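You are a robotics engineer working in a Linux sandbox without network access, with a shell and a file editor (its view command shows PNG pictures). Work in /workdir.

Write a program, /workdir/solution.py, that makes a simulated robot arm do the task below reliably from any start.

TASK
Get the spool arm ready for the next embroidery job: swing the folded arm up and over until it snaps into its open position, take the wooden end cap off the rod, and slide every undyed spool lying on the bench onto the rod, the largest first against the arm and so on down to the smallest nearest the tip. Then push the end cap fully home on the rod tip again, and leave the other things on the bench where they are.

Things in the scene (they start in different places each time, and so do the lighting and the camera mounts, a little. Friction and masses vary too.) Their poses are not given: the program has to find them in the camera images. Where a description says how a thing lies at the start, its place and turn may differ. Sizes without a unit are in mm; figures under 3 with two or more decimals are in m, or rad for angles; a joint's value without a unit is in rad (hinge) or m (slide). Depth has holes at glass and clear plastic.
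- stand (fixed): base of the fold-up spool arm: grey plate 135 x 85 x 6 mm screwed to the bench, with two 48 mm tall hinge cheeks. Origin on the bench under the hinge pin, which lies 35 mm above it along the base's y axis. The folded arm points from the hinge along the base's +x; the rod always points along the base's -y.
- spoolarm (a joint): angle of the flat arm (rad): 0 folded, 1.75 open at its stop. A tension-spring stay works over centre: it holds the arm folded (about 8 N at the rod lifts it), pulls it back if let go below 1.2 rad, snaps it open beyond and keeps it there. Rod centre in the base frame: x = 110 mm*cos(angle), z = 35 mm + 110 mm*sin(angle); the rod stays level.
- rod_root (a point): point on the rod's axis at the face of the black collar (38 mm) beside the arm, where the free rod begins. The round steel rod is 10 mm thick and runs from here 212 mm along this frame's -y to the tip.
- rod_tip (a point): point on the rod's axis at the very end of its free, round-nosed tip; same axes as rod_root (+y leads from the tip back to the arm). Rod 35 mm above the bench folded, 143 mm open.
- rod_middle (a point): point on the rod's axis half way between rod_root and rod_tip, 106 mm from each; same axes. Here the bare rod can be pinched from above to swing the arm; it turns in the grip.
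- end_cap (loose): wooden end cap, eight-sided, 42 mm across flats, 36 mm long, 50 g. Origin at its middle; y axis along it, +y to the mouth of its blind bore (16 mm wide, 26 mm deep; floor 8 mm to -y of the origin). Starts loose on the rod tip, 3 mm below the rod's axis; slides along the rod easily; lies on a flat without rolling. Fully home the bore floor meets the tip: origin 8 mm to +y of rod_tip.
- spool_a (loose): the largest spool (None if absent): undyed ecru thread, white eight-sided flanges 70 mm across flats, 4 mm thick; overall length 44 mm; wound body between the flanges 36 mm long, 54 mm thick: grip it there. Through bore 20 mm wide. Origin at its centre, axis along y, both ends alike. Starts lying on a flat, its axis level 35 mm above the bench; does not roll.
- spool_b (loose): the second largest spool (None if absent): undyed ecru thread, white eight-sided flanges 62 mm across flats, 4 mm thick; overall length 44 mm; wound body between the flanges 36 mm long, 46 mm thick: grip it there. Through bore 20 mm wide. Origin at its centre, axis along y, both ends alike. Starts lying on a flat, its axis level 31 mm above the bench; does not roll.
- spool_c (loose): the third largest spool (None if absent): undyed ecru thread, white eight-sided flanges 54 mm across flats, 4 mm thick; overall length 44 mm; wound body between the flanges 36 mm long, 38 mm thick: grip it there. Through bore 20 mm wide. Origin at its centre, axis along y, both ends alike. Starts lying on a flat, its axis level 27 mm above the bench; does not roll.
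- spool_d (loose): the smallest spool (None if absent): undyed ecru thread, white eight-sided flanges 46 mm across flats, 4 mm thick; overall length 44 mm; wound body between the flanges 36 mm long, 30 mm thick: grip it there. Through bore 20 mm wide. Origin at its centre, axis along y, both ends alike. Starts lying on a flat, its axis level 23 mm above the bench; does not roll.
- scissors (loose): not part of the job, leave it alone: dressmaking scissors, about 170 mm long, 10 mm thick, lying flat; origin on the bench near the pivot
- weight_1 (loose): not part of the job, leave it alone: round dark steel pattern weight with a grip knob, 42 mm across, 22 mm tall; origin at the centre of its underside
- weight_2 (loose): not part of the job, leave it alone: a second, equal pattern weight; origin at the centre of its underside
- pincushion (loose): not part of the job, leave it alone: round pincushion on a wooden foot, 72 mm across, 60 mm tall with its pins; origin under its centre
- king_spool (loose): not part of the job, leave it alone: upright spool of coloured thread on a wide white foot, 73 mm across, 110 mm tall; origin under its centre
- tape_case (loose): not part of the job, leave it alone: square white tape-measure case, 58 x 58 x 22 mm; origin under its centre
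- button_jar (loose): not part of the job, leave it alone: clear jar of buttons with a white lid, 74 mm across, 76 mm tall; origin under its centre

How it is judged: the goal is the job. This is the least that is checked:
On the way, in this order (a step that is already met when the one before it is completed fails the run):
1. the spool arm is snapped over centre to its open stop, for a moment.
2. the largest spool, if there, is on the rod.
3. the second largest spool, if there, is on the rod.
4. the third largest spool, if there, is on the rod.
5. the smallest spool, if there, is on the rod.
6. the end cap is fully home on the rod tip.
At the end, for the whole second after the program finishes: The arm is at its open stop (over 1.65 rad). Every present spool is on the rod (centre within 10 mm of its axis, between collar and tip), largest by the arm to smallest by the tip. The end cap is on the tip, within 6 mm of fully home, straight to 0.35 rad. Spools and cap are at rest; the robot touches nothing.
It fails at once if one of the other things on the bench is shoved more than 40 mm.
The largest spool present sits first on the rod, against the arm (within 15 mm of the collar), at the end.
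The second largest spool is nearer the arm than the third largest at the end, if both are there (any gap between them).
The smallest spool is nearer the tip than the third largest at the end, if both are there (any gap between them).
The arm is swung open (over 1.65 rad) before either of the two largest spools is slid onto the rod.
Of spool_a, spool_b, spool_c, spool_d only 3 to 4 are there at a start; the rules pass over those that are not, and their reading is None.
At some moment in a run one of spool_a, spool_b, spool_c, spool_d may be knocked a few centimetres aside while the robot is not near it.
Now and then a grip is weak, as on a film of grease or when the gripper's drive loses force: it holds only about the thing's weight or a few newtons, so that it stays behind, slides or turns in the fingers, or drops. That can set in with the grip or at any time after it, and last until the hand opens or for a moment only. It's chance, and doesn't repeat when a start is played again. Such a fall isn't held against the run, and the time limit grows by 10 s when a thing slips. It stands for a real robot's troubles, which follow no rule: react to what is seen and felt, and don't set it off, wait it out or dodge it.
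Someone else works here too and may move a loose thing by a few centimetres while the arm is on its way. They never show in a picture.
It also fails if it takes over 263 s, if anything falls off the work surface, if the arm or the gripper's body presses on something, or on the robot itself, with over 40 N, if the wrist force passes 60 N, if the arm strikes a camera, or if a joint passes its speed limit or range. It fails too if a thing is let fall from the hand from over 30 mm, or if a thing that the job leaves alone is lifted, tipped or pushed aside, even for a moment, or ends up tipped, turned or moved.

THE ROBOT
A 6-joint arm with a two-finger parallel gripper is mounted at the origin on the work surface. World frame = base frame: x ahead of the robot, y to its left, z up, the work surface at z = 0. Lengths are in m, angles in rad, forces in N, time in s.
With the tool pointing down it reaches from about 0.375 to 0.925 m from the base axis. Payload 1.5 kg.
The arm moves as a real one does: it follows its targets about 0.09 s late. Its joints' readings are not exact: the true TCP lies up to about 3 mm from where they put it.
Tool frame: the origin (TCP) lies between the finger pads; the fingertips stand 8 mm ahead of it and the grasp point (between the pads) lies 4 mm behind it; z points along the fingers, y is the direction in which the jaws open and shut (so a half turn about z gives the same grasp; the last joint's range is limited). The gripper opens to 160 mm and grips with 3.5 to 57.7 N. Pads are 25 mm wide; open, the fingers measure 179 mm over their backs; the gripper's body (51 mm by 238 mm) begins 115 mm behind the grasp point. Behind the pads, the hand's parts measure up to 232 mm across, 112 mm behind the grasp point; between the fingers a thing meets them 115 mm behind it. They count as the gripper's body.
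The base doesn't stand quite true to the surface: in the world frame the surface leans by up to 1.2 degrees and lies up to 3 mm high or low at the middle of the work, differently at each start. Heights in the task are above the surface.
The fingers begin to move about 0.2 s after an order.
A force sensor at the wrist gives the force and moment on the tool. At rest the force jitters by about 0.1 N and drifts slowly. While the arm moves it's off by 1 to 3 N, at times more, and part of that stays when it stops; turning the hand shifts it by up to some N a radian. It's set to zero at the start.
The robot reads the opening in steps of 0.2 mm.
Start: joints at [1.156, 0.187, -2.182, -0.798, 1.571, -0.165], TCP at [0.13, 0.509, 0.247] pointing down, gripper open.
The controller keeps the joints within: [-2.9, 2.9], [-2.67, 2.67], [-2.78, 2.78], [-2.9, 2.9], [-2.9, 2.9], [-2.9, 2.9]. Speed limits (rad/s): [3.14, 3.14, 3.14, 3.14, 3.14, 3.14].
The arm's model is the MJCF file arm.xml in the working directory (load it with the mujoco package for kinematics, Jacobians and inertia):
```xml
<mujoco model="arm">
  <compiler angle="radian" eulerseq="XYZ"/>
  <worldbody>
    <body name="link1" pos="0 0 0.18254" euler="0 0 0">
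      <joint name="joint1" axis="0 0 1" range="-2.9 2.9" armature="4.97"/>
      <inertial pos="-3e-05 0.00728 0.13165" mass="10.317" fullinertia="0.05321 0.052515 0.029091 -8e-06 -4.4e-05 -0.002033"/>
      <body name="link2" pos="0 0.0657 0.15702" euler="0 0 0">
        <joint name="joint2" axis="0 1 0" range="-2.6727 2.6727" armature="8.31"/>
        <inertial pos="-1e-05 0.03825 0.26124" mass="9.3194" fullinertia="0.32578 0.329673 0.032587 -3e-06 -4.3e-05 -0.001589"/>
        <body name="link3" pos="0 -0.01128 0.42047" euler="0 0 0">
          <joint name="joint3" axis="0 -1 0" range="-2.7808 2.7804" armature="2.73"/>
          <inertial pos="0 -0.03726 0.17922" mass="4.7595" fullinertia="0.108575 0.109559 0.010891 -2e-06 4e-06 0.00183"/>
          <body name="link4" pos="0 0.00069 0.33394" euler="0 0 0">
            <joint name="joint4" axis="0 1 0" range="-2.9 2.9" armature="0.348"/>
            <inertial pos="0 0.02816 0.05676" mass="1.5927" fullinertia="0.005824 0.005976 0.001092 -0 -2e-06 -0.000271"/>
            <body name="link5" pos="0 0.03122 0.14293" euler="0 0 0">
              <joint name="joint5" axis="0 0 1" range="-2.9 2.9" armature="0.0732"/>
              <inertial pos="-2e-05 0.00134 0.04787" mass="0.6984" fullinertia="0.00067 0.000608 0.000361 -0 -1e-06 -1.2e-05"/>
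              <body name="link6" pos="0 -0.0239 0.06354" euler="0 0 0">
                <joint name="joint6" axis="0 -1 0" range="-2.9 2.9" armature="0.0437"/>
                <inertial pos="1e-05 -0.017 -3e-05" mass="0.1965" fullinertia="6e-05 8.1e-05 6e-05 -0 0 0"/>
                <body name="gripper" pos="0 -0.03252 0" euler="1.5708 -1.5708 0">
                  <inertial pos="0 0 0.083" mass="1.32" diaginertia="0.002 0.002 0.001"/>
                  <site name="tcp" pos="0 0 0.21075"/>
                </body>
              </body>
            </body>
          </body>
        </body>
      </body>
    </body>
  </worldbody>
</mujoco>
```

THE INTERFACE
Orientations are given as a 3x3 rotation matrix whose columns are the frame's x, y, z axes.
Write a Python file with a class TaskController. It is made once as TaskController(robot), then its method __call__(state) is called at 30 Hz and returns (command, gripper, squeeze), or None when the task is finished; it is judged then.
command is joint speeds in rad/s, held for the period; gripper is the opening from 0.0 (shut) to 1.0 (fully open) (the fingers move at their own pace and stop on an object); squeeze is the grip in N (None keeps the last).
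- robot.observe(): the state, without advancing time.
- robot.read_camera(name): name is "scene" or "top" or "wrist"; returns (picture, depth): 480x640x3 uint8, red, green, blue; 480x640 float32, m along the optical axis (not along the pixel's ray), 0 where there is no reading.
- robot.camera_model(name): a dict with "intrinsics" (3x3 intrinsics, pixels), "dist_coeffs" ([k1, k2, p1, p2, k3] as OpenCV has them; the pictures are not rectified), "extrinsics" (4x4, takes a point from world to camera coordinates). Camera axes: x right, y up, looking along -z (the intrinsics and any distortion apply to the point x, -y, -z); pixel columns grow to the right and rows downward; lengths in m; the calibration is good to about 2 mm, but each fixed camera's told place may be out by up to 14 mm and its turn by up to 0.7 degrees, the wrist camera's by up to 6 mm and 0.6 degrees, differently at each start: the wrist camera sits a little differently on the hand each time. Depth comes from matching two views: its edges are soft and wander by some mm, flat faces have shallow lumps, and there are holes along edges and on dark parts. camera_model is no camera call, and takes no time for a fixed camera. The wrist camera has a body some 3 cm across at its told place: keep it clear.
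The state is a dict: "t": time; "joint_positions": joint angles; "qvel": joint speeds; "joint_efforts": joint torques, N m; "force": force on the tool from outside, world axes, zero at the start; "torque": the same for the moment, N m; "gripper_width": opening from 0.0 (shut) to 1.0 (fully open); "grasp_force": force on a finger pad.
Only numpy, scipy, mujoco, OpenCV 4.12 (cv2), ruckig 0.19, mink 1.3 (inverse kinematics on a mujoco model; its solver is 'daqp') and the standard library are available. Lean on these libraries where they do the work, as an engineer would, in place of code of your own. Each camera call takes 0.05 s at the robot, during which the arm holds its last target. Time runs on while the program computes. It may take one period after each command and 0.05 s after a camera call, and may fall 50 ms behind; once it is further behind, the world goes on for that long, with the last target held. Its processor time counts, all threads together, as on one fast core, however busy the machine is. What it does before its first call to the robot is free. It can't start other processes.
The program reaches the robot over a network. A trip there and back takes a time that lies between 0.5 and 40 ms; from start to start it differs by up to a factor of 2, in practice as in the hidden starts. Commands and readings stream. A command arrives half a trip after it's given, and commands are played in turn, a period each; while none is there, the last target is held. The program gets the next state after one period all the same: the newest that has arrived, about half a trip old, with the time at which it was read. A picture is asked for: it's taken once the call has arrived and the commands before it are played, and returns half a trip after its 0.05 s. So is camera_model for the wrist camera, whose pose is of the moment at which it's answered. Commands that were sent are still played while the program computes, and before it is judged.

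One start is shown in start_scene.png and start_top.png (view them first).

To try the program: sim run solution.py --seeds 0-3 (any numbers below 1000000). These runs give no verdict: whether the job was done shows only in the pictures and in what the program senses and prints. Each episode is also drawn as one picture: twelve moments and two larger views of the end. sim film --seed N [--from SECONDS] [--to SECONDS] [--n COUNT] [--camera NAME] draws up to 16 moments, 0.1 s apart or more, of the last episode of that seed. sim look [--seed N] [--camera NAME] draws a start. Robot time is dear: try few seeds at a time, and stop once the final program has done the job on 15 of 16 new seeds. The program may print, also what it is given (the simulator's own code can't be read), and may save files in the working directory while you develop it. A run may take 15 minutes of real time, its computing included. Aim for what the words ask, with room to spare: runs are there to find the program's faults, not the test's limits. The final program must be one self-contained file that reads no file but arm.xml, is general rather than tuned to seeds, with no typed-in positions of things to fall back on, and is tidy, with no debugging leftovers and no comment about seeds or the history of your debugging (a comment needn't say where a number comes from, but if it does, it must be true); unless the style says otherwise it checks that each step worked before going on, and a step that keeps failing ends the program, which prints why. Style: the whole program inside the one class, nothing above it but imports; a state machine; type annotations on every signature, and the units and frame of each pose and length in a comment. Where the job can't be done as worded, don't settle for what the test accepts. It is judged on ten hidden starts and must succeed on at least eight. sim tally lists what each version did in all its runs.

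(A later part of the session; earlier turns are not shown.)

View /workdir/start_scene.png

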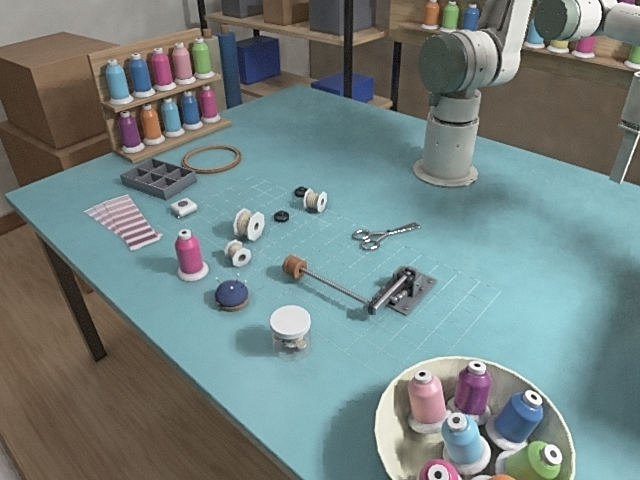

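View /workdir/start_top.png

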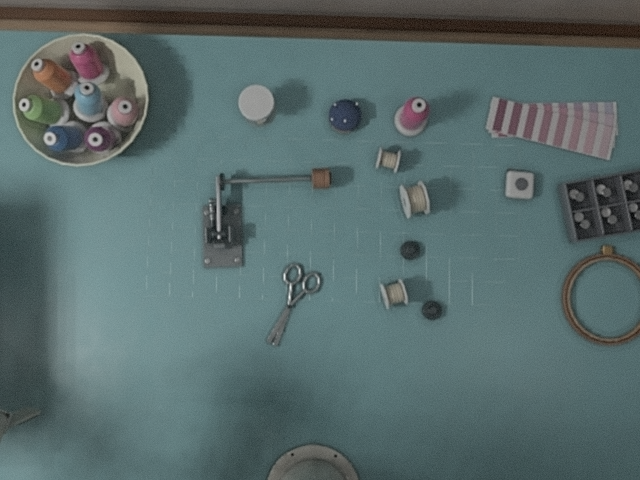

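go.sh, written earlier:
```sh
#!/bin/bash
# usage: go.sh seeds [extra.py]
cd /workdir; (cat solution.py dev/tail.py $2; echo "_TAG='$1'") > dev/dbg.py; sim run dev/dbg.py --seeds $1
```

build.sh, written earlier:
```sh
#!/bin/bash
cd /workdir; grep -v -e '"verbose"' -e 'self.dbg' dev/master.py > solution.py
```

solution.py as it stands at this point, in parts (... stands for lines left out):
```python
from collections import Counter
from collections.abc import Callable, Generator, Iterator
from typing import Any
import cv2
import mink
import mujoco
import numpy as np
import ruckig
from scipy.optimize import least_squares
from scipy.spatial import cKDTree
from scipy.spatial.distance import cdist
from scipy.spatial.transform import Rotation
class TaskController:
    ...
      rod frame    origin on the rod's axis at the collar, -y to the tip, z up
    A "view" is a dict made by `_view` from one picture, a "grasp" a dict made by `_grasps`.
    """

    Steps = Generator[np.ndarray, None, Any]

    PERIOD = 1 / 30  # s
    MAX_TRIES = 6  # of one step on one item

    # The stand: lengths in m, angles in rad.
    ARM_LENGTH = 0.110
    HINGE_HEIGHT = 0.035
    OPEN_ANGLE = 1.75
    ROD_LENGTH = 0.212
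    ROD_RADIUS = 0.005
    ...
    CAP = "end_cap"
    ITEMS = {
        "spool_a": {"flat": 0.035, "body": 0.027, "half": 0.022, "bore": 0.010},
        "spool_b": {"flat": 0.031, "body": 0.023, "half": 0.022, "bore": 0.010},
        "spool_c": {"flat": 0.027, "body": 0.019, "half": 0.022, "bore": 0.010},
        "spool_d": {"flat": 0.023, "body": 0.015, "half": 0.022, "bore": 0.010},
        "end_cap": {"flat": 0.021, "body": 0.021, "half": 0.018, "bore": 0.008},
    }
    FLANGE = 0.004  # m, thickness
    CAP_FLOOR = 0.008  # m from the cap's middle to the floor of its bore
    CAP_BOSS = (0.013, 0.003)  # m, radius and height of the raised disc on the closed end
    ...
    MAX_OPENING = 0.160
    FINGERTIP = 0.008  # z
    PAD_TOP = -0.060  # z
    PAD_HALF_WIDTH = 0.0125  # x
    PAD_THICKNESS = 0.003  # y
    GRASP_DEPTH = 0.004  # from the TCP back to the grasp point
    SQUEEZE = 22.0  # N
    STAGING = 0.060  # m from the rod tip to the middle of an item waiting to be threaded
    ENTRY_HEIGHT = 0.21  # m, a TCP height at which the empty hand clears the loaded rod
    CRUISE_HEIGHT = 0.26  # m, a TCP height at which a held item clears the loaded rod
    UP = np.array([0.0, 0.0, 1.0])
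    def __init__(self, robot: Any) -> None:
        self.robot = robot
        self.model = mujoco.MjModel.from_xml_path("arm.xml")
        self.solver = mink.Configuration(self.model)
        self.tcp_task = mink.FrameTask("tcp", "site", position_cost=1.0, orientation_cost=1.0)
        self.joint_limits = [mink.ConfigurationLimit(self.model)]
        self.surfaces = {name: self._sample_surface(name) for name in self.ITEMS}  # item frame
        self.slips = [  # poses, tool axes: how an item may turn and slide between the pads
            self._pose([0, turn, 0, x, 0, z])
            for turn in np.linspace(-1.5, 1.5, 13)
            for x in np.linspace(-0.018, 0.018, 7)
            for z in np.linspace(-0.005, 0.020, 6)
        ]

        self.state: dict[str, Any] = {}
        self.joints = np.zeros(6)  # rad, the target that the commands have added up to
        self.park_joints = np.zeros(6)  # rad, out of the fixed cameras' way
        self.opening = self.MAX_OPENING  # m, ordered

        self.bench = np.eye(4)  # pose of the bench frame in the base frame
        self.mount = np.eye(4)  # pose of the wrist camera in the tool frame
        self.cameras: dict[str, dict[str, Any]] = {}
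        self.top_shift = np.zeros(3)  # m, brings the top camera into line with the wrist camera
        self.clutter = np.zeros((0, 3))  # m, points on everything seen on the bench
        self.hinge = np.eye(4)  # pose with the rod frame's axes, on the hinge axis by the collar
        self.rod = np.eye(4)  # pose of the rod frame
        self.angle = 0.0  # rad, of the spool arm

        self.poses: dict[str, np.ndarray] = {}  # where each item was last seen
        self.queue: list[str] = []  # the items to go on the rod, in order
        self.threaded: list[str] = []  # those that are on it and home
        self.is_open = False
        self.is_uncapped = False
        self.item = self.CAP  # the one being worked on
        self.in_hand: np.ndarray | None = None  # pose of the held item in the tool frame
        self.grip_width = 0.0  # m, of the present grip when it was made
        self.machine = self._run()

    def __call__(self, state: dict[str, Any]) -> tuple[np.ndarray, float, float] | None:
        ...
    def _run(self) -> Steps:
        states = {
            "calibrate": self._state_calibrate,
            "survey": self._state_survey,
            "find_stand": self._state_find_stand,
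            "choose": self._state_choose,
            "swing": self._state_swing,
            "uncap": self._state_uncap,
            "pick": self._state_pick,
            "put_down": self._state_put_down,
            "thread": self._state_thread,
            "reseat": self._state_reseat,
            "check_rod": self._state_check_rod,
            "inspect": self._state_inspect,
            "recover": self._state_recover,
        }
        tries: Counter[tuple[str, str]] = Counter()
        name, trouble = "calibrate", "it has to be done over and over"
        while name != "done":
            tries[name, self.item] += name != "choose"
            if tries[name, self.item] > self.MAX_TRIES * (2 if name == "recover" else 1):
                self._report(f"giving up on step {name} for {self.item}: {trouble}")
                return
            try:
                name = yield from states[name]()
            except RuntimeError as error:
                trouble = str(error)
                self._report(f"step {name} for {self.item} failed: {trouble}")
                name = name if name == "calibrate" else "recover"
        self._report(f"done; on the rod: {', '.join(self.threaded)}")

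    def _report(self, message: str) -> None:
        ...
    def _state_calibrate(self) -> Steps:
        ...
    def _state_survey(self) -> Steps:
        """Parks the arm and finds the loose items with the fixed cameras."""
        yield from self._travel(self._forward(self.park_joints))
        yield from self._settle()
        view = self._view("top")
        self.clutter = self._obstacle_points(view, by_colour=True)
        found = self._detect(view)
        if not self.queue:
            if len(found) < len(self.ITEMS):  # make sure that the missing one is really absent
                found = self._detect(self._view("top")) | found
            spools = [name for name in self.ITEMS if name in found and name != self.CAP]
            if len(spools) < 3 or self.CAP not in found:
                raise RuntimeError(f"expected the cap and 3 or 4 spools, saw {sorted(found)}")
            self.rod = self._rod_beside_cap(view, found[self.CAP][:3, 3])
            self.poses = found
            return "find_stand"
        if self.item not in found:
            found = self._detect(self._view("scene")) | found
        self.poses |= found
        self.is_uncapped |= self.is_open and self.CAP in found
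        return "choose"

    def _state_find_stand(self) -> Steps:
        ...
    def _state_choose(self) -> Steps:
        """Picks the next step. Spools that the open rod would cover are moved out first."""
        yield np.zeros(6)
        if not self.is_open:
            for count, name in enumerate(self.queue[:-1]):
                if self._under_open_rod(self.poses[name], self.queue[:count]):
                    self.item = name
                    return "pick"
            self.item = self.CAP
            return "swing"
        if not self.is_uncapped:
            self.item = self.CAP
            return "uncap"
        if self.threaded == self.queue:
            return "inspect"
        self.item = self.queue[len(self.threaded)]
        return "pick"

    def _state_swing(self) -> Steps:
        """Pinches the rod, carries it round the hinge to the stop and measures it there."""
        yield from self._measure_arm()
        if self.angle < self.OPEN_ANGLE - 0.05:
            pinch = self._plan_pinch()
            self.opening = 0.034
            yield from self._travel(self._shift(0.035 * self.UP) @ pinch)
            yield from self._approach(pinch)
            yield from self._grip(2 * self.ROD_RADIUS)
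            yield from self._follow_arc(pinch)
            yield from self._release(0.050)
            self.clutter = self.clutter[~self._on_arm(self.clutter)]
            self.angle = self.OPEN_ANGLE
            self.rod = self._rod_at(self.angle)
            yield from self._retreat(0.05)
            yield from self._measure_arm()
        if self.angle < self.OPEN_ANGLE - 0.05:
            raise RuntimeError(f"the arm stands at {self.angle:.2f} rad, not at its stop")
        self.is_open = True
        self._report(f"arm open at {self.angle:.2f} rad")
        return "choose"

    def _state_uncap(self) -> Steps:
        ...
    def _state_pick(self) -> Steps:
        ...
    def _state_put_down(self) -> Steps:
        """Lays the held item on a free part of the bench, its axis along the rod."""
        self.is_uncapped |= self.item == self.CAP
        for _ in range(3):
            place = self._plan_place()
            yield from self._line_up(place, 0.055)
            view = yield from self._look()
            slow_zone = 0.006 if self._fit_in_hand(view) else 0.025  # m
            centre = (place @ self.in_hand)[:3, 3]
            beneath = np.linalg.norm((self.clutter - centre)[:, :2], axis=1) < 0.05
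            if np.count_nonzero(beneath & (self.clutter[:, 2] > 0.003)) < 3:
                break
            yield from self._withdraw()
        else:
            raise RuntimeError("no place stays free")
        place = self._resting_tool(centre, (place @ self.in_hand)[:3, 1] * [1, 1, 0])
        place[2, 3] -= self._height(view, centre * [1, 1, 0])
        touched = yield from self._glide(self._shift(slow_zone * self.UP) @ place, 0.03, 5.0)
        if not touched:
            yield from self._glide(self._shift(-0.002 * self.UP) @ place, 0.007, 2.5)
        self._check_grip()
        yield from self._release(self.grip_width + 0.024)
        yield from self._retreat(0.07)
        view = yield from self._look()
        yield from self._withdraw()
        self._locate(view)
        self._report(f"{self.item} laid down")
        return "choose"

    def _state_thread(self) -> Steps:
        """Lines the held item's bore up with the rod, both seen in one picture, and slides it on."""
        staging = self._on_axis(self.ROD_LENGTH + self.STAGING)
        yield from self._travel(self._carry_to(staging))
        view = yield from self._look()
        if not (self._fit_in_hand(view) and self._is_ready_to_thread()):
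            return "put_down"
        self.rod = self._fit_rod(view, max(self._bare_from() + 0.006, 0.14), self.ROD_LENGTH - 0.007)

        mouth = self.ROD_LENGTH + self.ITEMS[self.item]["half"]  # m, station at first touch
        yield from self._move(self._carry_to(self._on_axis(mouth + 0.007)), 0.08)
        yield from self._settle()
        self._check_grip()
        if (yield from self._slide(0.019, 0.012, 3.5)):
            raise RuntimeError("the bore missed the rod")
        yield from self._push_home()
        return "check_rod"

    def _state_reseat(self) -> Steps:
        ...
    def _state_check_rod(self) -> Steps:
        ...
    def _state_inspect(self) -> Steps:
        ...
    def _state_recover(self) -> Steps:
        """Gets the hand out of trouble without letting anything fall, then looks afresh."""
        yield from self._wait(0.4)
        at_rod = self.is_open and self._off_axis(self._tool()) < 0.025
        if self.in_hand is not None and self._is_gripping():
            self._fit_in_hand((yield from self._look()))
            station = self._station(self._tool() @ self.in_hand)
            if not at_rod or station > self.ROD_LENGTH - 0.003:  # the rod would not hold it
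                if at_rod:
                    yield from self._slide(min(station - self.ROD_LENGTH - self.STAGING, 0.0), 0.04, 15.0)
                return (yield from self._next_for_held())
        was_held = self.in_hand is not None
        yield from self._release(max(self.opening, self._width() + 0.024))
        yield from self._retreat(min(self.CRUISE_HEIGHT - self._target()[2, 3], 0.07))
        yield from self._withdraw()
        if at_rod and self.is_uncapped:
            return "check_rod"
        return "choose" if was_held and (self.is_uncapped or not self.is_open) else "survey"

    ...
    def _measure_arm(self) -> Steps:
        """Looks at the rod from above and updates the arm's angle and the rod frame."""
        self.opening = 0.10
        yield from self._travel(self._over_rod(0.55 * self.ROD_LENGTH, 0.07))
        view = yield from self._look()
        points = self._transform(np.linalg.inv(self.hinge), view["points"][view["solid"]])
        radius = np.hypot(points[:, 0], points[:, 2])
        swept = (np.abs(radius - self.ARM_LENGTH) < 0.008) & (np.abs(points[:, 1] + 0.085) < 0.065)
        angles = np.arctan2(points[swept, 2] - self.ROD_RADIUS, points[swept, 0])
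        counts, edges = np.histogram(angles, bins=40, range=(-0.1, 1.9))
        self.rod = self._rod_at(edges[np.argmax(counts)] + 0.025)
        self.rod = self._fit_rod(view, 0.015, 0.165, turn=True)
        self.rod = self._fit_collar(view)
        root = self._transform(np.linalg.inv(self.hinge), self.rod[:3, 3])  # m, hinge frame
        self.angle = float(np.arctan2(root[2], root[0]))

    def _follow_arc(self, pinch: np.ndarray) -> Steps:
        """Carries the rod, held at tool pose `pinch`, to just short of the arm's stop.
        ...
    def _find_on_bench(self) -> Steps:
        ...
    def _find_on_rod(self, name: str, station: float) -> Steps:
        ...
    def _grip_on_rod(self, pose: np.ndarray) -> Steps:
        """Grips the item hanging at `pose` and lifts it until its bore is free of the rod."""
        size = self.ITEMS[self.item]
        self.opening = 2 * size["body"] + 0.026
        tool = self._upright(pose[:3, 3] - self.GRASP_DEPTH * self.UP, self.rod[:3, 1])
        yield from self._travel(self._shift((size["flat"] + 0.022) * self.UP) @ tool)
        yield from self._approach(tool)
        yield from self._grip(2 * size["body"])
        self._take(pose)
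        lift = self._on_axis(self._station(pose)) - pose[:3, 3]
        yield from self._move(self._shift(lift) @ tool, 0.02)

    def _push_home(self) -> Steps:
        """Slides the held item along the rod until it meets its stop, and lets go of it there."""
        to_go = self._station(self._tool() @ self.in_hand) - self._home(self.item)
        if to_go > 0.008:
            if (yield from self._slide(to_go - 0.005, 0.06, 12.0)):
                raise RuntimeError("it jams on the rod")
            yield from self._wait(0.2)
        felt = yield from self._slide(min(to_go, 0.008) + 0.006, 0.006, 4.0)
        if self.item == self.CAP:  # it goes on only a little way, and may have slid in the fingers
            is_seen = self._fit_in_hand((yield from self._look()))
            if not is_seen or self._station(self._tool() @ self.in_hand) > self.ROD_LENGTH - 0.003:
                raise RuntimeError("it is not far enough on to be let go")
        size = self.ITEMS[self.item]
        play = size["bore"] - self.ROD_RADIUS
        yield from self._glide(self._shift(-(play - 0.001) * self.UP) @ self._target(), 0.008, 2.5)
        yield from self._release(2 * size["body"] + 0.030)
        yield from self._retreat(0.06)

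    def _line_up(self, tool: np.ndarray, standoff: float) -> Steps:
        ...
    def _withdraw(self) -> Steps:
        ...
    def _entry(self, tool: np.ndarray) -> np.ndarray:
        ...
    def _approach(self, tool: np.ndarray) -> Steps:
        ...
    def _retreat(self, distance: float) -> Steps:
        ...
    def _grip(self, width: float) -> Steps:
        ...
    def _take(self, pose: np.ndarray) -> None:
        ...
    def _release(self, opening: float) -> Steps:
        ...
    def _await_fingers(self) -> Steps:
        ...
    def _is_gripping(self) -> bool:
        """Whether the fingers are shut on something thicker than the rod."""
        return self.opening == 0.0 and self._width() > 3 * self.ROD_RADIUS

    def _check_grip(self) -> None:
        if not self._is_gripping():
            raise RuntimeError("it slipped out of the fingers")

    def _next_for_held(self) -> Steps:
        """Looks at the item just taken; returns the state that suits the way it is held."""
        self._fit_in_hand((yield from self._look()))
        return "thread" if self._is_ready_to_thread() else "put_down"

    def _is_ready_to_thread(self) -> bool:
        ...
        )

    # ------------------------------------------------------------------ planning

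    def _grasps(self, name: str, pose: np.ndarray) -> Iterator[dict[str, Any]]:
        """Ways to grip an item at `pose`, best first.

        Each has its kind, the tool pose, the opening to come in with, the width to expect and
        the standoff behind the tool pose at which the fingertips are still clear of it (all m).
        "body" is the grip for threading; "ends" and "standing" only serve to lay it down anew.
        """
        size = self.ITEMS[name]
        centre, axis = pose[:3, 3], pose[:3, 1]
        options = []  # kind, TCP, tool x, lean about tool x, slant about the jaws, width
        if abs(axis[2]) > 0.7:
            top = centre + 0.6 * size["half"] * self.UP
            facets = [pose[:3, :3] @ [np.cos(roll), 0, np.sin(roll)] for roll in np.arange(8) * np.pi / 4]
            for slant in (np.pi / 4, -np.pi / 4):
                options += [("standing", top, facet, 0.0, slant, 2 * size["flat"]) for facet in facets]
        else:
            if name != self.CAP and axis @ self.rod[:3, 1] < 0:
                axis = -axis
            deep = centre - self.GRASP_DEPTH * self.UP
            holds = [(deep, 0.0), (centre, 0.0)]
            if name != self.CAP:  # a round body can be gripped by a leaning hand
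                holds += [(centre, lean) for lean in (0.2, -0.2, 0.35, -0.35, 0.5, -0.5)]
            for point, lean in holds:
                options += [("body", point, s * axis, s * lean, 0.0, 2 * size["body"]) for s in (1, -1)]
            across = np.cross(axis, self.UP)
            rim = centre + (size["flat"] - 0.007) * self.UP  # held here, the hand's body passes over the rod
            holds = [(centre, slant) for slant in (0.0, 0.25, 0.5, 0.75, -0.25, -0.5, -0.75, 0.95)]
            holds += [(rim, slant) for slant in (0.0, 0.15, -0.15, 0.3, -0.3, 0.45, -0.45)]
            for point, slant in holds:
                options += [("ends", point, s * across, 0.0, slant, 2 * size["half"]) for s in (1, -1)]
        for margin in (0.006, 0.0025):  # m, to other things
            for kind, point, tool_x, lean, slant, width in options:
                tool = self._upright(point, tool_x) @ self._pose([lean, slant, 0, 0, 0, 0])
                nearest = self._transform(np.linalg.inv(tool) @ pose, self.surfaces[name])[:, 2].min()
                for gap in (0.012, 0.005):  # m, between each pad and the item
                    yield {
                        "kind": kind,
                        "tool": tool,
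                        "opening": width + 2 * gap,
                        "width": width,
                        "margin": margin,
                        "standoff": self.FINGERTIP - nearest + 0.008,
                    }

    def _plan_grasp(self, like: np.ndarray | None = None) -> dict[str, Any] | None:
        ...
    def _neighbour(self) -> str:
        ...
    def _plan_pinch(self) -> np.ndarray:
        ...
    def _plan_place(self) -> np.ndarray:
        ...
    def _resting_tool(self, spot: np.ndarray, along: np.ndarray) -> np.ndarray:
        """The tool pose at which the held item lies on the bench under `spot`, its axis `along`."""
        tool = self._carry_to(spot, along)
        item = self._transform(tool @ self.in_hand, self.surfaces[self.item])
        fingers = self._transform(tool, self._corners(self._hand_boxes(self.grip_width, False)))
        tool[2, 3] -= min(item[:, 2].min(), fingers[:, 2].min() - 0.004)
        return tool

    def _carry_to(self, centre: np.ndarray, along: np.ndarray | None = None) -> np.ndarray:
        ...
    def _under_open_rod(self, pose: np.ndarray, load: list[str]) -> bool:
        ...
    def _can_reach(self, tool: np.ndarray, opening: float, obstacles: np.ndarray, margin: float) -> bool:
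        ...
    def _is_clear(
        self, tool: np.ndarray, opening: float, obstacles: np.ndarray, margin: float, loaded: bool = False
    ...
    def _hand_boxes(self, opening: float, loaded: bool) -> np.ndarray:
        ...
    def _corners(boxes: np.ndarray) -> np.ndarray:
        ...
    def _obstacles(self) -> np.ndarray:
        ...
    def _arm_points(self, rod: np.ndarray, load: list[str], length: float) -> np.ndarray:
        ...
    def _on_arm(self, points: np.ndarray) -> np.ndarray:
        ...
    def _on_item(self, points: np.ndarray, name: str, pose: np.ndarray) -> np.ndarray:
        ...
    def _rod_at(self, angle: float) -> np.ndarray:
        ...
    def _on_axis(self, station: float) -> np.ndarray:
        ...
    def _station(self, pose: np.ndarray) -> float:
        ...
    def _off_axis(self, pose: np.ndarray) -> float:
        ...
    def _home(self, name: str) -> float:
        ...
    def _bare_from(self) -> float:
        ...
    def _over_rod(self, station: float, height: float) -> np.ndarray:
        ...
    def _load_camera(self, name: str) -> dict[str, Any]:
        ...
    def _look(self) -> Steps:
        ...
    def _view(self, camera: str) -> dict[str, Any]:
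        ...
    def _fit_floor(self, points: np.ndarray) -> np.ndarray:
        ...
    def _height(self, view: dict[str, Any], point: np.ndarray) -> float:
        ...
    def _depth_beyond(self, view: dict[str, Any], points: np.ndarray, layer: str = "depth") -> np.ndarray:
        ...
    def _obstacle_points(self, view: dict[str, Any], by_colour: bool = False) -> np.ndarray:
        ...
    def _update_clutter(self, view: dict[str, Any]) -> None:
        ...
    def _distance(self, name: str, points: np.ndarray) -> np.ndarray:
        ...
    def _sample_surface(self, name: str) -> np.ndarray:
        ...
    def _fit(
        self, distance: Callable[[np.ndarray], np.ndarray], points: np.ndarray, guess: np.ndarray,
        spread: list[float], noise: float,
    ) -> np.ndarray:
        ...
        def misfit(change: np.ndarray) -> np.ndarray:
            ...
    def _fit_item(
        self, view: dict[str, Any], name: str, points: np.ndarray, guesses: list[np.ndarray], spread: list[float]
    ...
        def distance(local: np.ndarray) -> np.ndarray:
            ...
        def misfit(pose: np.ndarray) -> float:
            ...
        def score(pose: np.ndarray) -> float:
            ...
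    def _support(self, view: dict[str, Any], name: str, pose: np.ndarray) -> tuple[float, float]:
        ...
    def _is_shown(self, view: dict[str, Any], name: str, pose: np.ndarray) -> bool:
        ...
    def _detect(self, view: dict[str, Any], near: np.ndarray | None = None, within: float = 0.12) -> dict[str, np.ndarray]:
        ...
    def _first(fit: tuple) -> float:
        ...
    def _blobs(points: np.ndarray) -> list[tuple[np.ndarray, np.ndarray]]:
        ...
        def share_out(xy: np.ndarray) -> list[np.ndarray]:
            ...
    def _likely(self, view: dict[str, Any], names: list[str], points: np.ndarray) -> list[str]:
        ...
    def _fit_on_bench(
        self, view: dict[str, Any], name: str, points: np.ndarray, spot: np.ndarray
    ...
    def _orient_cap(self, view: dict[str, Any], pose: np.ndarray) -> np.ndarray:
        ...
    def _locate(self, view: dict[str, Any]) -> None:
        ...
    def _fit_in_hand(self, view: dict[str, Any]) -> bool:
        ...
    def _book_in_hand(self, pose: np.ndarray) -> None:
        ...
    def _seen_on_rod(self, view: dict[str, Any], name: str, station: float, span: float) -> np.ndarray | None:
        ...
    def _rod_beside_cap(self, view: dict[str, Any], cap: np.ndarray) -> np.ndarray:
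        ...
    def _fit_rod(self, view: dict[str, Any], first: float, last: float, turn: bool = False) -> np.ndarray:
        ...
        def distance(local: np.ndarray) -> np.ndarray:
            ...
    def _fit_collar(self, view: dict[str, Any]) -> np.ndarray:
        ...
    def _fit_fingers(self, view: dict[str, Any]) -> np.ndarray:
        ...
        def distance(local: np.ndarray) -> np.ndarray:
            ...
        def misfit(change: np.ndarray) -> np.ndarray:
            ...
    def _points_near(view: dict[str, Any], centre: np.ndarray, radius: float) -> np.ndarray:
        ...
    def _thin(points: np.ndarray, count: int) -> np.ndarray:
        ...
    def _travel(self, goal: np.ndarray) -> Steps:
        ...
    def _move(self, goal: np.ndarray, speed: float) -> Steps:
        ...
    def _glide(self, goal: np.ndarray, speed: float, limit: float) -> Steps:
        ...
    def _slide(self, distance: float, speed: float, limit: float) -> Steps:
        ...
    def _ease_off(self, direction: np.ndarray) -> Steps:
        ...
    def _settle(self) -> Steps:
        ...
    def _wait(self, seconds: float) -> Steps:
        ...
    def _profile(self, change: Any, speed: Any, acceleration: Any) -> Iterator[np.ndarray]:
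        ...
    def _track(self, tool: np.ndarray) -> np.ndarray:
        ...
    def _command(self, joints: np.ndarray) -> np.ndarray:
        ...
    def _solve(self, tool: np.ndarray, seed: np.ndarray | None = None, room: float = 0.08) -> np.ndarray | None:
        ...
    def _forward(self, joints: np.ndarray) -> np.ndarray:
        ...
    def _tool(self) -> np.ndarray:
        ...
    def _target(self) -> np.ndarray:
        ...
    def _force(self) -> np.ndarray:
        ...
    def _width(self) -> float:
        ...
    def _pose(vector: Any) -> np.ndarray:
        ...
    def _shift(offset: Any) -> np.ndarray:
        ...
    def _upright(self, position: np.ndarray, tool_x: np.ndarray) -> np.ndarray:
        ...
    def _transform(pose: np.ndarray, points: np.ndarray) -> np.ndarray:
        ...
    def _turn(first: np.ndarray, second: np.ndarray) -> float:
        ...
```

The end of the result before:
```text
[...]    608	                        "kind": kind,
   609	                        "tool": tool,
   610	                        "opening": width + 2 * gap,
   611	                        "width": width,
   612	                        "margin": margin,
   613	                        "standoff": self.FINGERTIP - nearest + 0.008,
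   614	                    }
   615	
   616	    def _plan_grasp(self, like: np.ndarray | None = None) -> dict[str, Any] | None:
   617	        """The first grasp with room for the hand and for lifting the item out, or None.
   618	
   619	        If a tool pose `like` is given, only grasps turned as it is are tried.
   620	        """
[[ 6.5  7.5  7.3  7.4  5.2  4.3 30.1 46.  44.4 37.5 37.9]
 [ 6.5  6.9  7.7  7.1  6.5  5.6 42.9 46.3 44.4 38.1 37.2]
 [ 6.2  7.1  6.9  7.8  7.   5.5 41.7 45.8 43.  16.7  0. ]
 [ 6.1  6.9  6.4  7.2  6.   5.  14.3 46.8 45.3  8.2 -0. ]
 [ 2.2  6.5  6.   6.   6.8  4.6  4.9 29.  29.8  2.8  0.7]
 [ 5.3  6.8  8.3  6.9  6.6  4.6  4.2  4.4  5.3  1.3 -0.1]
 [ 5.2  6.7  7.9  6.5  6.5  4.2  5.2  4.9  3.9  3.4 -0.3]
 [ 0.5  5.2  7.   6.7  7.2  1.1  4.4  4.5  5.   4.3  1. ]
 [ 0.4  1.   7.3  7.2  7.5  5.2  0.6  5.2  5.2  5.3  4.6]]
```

```bash
cd /workdir; python - <<'E'
s=open('dev/master.py').read()
def rep(a,b,n=1):
    global s
    assert s.count(a)>=1,a
    s=s.replace(a,b)
def between(a,b,new):
    global s
    i=s.index(a); j=s.index(b,i); s=s[:i]+new+s[j:]
rep("MAX_TRIES = 6","MAX_TRIES = 8")
rep("        tries: Counter[tuple[str, str]] = Counter()\n","")
rep("            tries[name, self.item] += name","            self.tries[name, self.item] += name")
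rep("if tries[name, self.item] >","if self.tries[name, self.item] >")
rep("        self.machine = self._run()","        self.tries: Counter[tuple[str, str]] = Counter()  # by state and item\n        self.machine = self._run()")
rep('''name = name if name == "calibrate" else "recover"''','''name = name if name in ("calibrate", "inspect") else "recover"''')
rep("if self._under_open_rod(self.poses[name], self.queue[:count]):",'''if self.tries["pick", name] < 3 and self._under_open_rod(self.poses[name], self.queue[:count]):''')
rep('''        self.is_uncapped |= self.is_open and self.CAP in found
        return "choose"''','''        self.is_uncapped |= self.is_open and self.CAP in found
        return "check_rod" if self.is_uncapped and self.item not in found else "choose"''')
rep('''        self.angle = 0.0  # rad, of the spool arm''','''        self.angle = 0.0  # rad, of the spool arm when last measured''')
between('        yield from self._measure_arm()\n        if self.angle <','        if self.angle < self.OPEN_ANGLE - 0.05:\n            raise','''        if self.tries["swing", self.item] > 1:  # after a slip it may have sprung either way
            yield from self._measure_arm()
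        if self.angle < self.OPEN_ANGLE - 0.05:
            pinch = self._plan_pinch()
            self.opening = 0.034
            yield from self._travel(self._shift(0.035 * self.UP) @ pinch)
            yield from self._approach(pinch)
            yield from self._grip(2 * self.ROD_RADIUS)
            yield from self._follow_arc(pinch)
            yield from self._release(0.050)
            self.clutter = self.clutter[~self._on_arm(self.clutter)]
            self.rod = self._rod_at(self.OPEN_ANGLE)
            yield from self._retreat(0.05)
            yield from self._measure_arm()
''')
rep('''        """Looks at the rod from above and updates the arm's angle and the rod frame."""
        self.opening = 0.10
        yield from self._travel(self._over_rod(0.55 * self.ROD_LENGTH, 0.07))
''','''        """Looks down from above the open position and updates the arm's angle and the rod frame."""
        self.opening = 0.10
        self.rod = self._rod_at(self.OPEN_ANGLE)
        yield from self._travel(self._over_rod(0.55 * self.ROD_LENGTH, 0.07))
''')
rep("            self.rod = self._rod_at(self.OPEN_ANGLE)\n            yield from self._retreat(0.05)","            yield from self._retreat(0.05)")
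rep('''        self.angle = float(np.arctan2(root[2], root[0]))
''','''        self.angle = float(np.arctan2(root[2], root[0]))
        if self.angle < 0.1:  # folded, where it has been measured from closer by
            self.angle, self.rod = 0.0, self._rod_at(0.0)
''')
between('        to_go = self._station(self._tool() @ self.in_hand) - self._home','        size = self.ITEMS[self.item]\n        play','''        for _ in range(3):
            to_go = self._station(self._tool() @ self.in_hand) - self._home(self.item)
            if to_go > 0.008:
                if (yield from self._slide(to_go - 0.005, 0.06, 12.0)):
                    raise RuntimeError("it jams on the rod")
                yield from self._wait(0.2)
                to_go = 0.005
            yield from self._slide(max(to_go, 0.0) + 0.007, 0.006, 4.0)
            if getattr(self, "verbose", 0): print("   felt", round(1000*(self._station(self._tool() @ self.in_hand) - self._home(self.item)),1))
            # A spool's flanges keep it between the fingers, but the cap may have slid back.
            if self.item != self.CAP or (self._fit_in_hand((yield from self._look())) and self._hangs_safely()):
                break
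        else:
            raise RuntimeError("it does not go far enough on to be let go")
''')
rep('''    def _next_for_held(''','''    def _hangs_safely(self) -> bool:
        """Whether the held item is so far on the rod that it would stay there if let go."""
        pose = self._tool() @ self.in_hand
        last = self._home(self.CAP) + (0.002 if self.item == self.CAP else -0.006)  # m, station
        return self.is_open and self._off_axis(pose) < 0.010 and self._station(pose) < last

    def _next_for_held(''')
between('            station = self._station(self._tool() @ self.in_hand)\n            if not at_rod','        was_held =','''            if not self._hangs_safely():
                if at_rod:
                    out = self.ROD_LENGTH + self.STAGING - self._station(self._tool())
                    yield from self._slide(-max(out, 0.0), 0.04, 15.0)
                    yield from self._wait(0.2)
                return (yield from self._next_for_held())
''')
rep('''        self._check_grip()
        yield from self._release(self.grip_width''','''        self._check_grip()
        if (self._tool() - place)[2, 3] > 0.020:
            raise RuntimeError("it met something well above the bench")
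        yield from self._release(self.grip_width''')
rep('''        tool = self._carry_to(spot, along)
''','''        pitch = np.arcsin(np.clip(self.in_hand[2, 1], -1, 1))  # rad, of its axis towards the fingertips
        left = pitch - np.clip(pitch, -0.8, 0.8)  # what the hand cannot take out; it topples by that much
        tool = self._carry_to(spot, np.cos(left) * along / np.linalg.norm(along) - np.sin(left) * self.UP)
''')
# grasps no longer need a kind
rep('''        Each has its kind, the tool pose, the opening to come in with, the width to expect and
        the standoff behind the tool pose at which the fingertips are still clear of it (all m).
        "body" is the grip for threading; "ends" and "standing" only serve to lay it down anew.''','''        Each has the tool pose, the opening to come in with, the width to expect, the margin to
        keep from other things and the standoff behind the tool pose at which the fingertips are
        still clear of the item (all m). A grip across the body serves for threading; one on the
        end faces, or on an item that stands on end, only serves to lay it down anew.''')
rep("# kind, TCP, tool x,","# TCP, tool x,")
for k in ("standing","body","ends"): rep(f'[("{k}", ','[(')
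rep("for kind, point, tool_x","for point, tool_x"); rep('                        "kind": kind,\n','')
open('dev/master.py','w').write(s)
E
dev/build.sh; awk 'length>118{print FILENAME": "FNR": "length}' solution.py; sed -n 286,400p solution.py
cat > dev/inj3.py <<'E'
_B2=TaskController
class TaskController(_B2):
    """lets the rod go early in the first swing and late in the second; leaves the cap behind once; ends a spool short"""
    n=0; u=0; sh=0
    def _follow_arc(s,p):
        s.n+=1
        for i,x in enumerate(super()._follow_arc(p)):
            if s.n<3 and i==(60 if s.n==1 else 112): s.opening=.04; yield from s._wait(.7); s.opening=0.; yield from s._wait(.6)
            yield x
    def _slide(s,d,v,l):
        if d<0 and not s.u:
            s.u=1; s.opening=.06; yield from s._wait(.5); yield from s._move(s._shift(d*s.rod[:3,1])@s._target(),.05); s.opening=0.; yield from s._wait(.8); d=-.005
        if d>.1 and not s.sh:
            s.sh=1; yield from super()._slide(.09,v,l); return True
        return (yield from super()._slide(d,v,l))
E
rm data/run_5-6_876529* data/run_10-12_277535*; time dev/go.sh 4 dev/inj3.py > log4.txt; grep -v -e collar -e '] choose' -e orient -e ' hand 0.[34]' -e 'track.* 0.[345]. ' -e cand log4.txt
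```

```text
solution.py: 1001: 123
solution.py: 1197: 123
        yield from self._move(checked["tool"] @ self._shift([0, 0, -checked["standoff"]]), 0.05)
        yield from self._approach(checked["tool"])
        yield from self._grip(checked["width"])
        self._take(self.poses[self.item])
        yield from self._retreat(0.04)
        yield from self._withdraw()
        return (yield from self._next_for_held())

    def _state_put_down(self) -> Steps:
        """Lays the held item on a free part of the bench, its axis along the rod."""
        self.is_uncapped |= self.item == self.CAP
        for _ in range(3):
            place = self._plan_place()
            yield from self._line_up(place, 0.055)
            view = yield from self._look()
            slow_zone = 0.006 if self._fit_in_hand(view) else 0.025  # m
            centre = (place @ self.in_hand)[:3, 3]
            beneath = np.linalg.norm((self.clutter - centre)[:, :2], axis=1) < 0.05
            if np.count_nonzero(beneath & (self.clutter[:, 2] > 0.003)) < 3:
                break
            yield from self._withdraw()
        else:
            raise RuntimeError("no place stays free")
        place = self._resting_tool(centre, (place @ self.in_hand)[:3, 1] * [1, 1, 0])
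        place[2, 3] -= self._height(view, centre * [1, 1, 0])
        touched = yield from self._glide(self._shift(slow_zone * self.UP) @ place, 0.03, 5.0)
        if not touched:
            yield from self._glide(self._shift(-0.002 * self.UP) @ place, 0.007, 2.5)
        self._check_grip()
        if (self._tool() - place)[2, 3] > 0.020:
            raise RuntimeError("it met something well above the bench")
        yield from self._release(self.grip_width + 0.024)
        yield from self._retreat(0.07)
        view = yield from self._look()
        yield from self._withdraw()
        self._locate(view)
        self._report(f"{self.item} laid down")
        return "choose"

    def _state_thread(self) -> Steps:
        """Lines the held item's bore up with the rod, both seen in one picture, and slides it on."""
        staging = self._on_axis(self.ROD_LENGTH + self.STAGING)
        yield from self._travel(self._carry_to(staging))
        view = yield from self._look()
        if not (self._fit_in_hand(view) and self._is_ready_to_thread()):
            return "put_down"
        self.rod = self._fit_rod(view, max(self._bare_from() + 0.006, 0.14), self.ROD_LENGTH - 0.007)

        mouth = self.ROD_LENGTH + self.ITEMS[self.item]["half"]  # m, station at first touch
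        yield from self._move(self._carry_to(self._on_axis(mouth + 0.007)), 0.08)
        yield from self._settle()
        self._check_grip()
        if (yield from self._slide(0.019, 0.012, 3.5)):
            raise RuntimeError("the bore missed the rod")
        yield from self._push_home()
        return "check_rod"

    def _state_reseat(self) -> Steps:
        """Grips an item that hangs on the rod short of home and pushes it the rest of the way."""
        yield from self._grip_on_rod(self.poses[self.item])
        yield from self._push_home()
        return "check_rod"

    def _state_check_rod(self) -> Steps:
        """Looks whether the item hangs at home; after the cap, whether everything does."""
        home = self._home(self.item)
        pose = yield from self._find_on_rod(self.item, home)
        if pose is None:
            self._report(f"{self.item} is not on the rod")
            return "choose"
        self.poses[self.item] = pose
        if self._station(pose) - home > (0.002 if self.item == self.CAP else 0.003):
            return "reseat"
        self.threaded.append(self.item)
        self._report(f"{self.item} is home")
        return "choose"

    def _state_inspect(self) -> Steps:
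        """Checks from above that everything hangs at its place on the open rod."""
        yield from self._travel(self._over_rod(0.75 * self.ROD_LENGTH, 0.10))
        view = yield from self._look()
        for name in self.queue:
            if self._seen_on_rod(view, name, self._home(name), 0.002) is None:
                raise RuntimeError(f"{name} is not at its place on the rod")
        return "done"

    def _state_recover(self) -> Steps:
        """Gets the hand out of trouble without letting anything fall, then looks afresh."""
        yield from self._wait(0.4)
        at_rod = self.is_open and self._off_axis(self._tool()) < 0.025
        if self.in_hand is not None and self._is_gripping():
            self._fit_in_hand((yield from self._look()))
            if not self._hangs_safely():
                if at_rod:
                    out = self.ROD_LENGTH + self.STAGING - self._station(self._tool())
                    yield from self._slide(-max(out, 0.0), 0.04, 15.0)
                    yield from self._wait(0.2)
                return (yield from self._next_for_held())
        was_held = self.in_hand is not None
        yield from self._release(max(self.opening, self._width() + 0.024))
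        yield from self._retreat(min(self.CRUISE_HEIGHT - self._target()[2, 3], 0.07))
        yield from self._withdraw()
        if at_rod and self.is_uncapped:
            return "check_rod"
        return "choose" if was_held and (self.is_uncapped or not self.is_open) else "survey"

    # ------------------------------------------------------------------ steps shared by states

    def _measure_arm(self) -> Steps:
        """Looks down from above the open position and updates the arm's angle and the rod frame."""
        self.opening = 0.10
        self.rod = self._rod_at(self.OPEN_ANGLE)
        yield from self._travel(self._over_rod(0.55 * self.ROD_LENGTH, 0.07))
        view = yield from self._look()
        points = self._transform(np.linalg.inv(self.hinge), view["points"][view["solid"]])
seed 4: ran (173.01 s, 5.65 s of it while the program computed)
  peaks (forces smoothed over 0.04 s; joint_speed as a share of its limit): {'wrist_N': 13.55, 'joint_speed': 0.57}
  printed:
    [0.0] calibrate end_cap pic#0
       fingers [0.14 0.39 0.31] [-1.4  0.5 -5.9] 0.603624808633383
    [0.4] survey end_cap pic#2
    [1.3] find_stand end_cap pic#4
       rod [575.3 320.3  35.1] [0.1653 0.9862 0.0014] h 35.1 34.9 1582
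    4.1 s: to go on the rod: spool_a, spool_b, spool_c, end_cap
    [4.3] swing end_cap pic#6
    11.1 s: step swing for end_cap failed: the rod slipped out of the fingers
    [11.1] recover end_cap pic#6
    [12.9] survey end_cap pic#6
    [16.4] swing end_cap pic#7
       rod [575.4 320.8  34.4] [ 0.177   0.9842 -0.0012] h 34.9 35.2 832
       rod [447.5 342.1 143.2] [0.1676 0.9859 0.0011] h 143.7 143.4 1571
    31.1 s: arm open at 1.75 rad
    [31.2] uncap end_cap pic#9
    32.2 s: step uncap for end_cap failed: the cap is not on the rod
    [32.2] recover end_cap pic#10
    [33.9] survey end_cap pic#10
    [36.8] pick spool_a pic#11
    [45.3] thread spool_a pic#14
       rod [447.7 342.2 143.9] [0.1676 0.9859 0.0011] h 143.5 143.5 1997
    51.6 s: step thread for spool_a failed: it jams on the rod
    [51.6] recover spool_a pic#15
    [53.8] check_rod spool_a pic#16
       onrod spool_a 0.41 [0.3 0. ] [  -0.3 -131.8   -6. ] [ 0.     1.    -0.003]
    [54.9] reseat spool_a pic#17
       felt -1.2
    [66.0] check_rod spool_a pic#17
       onrod spool_a 0.47 [0.28 0.  ] [ -0.6 -21.6  -6.3] [-0.001  1.    -0.009]
    66.9 s: spool_a is home
    [67.0] pick spool_b pic#18
    [74.2] thread spool_b pic#21
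       rod [447.5 342.3 143.8] [0.1676 0.9859 0.0011] h 143.5 143.5 1909
       felt -0.4
    [85.8] check_rod spool_b pic#22
       onrod spool_b 0.43 [0.18 0.  ] [ -0.4 -65.3  -5.8] [-0.002  1.     0.001]
    86.7 s: spool_b is home
    [86.7] pick spool_c pic#23
    94.4 s: step pick for spool_c failed: it slipped out of the fingers
    [94.4] recover spool_c pic#26
    [96.2] pick spool_c pic#26
    [109.8] put_down spool_c pic#29
    117.5 s: spool_c laid down
    [117.6] pick spool_c pic#31
    [124.7] thread spool_c pic#34
       rod [447.5 342.3 143.7] [0.1676 0.9859 0.0011] h 143.5 143.5 1944
       felt -0.2
    [135.3] check_rod spool_c pic#35
       onrod spool_c 0.47 [0.2 0. ] [  -0.1 -109.1   -5.3] [-0.006  1.     0.   ]
    136.1 s: spool_c is home
    [136.2] pick end_cap pic#36
    [143.9] put_down end_cap pic#39
    149.9 s: end_cap laid down
    [150.0] pick end_cap pic#41
    [158.6] thread end_cap pic#44
       rod [447.7 342.2 143.8] [0.1676 0.9859 0.0011] h 143.5 143.5 1954
       felt -0.6
    [169.5] check_rod end_cap pic#46
       onrod end_cap 0.41 [0.35 0.  ] [  -0.2 -203.3   -3. ] [-0.012  1.     0.003]
    170.4 s: end_cap is home
    [170.4] inspect end_cap pic#47
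       onrod spool_a 0.56 [0.22 0.  ] [ -0.6 -21.   -4.9] [ 0.001  1.    -0.003]
       onrod spool_b 0.51 [0.2 0. ] [ -0.5 -65.6  -5. ] [ 0.002  1.    -0.012]
       onrod spool_c 0.49 [0.22 0.  ] [  -0.6 -108.9   -4.9] [-0.005  1.     0.006]
       onrod end_cap 0.39 [0.35 0.  ] [  -0.4 -203.    -3. ] [-0.013  1.    -0.007]
    171.4 s: done; on the rod: spool_a, spool_b, spool_c, end_cap
    saved data/run_4_703638.pkl
seed 4 drawn, picture: /workdir/pics/film_31_4.png
1 run

real	7m14.154s
user	0m0.063s
sys	0m0.023s
```

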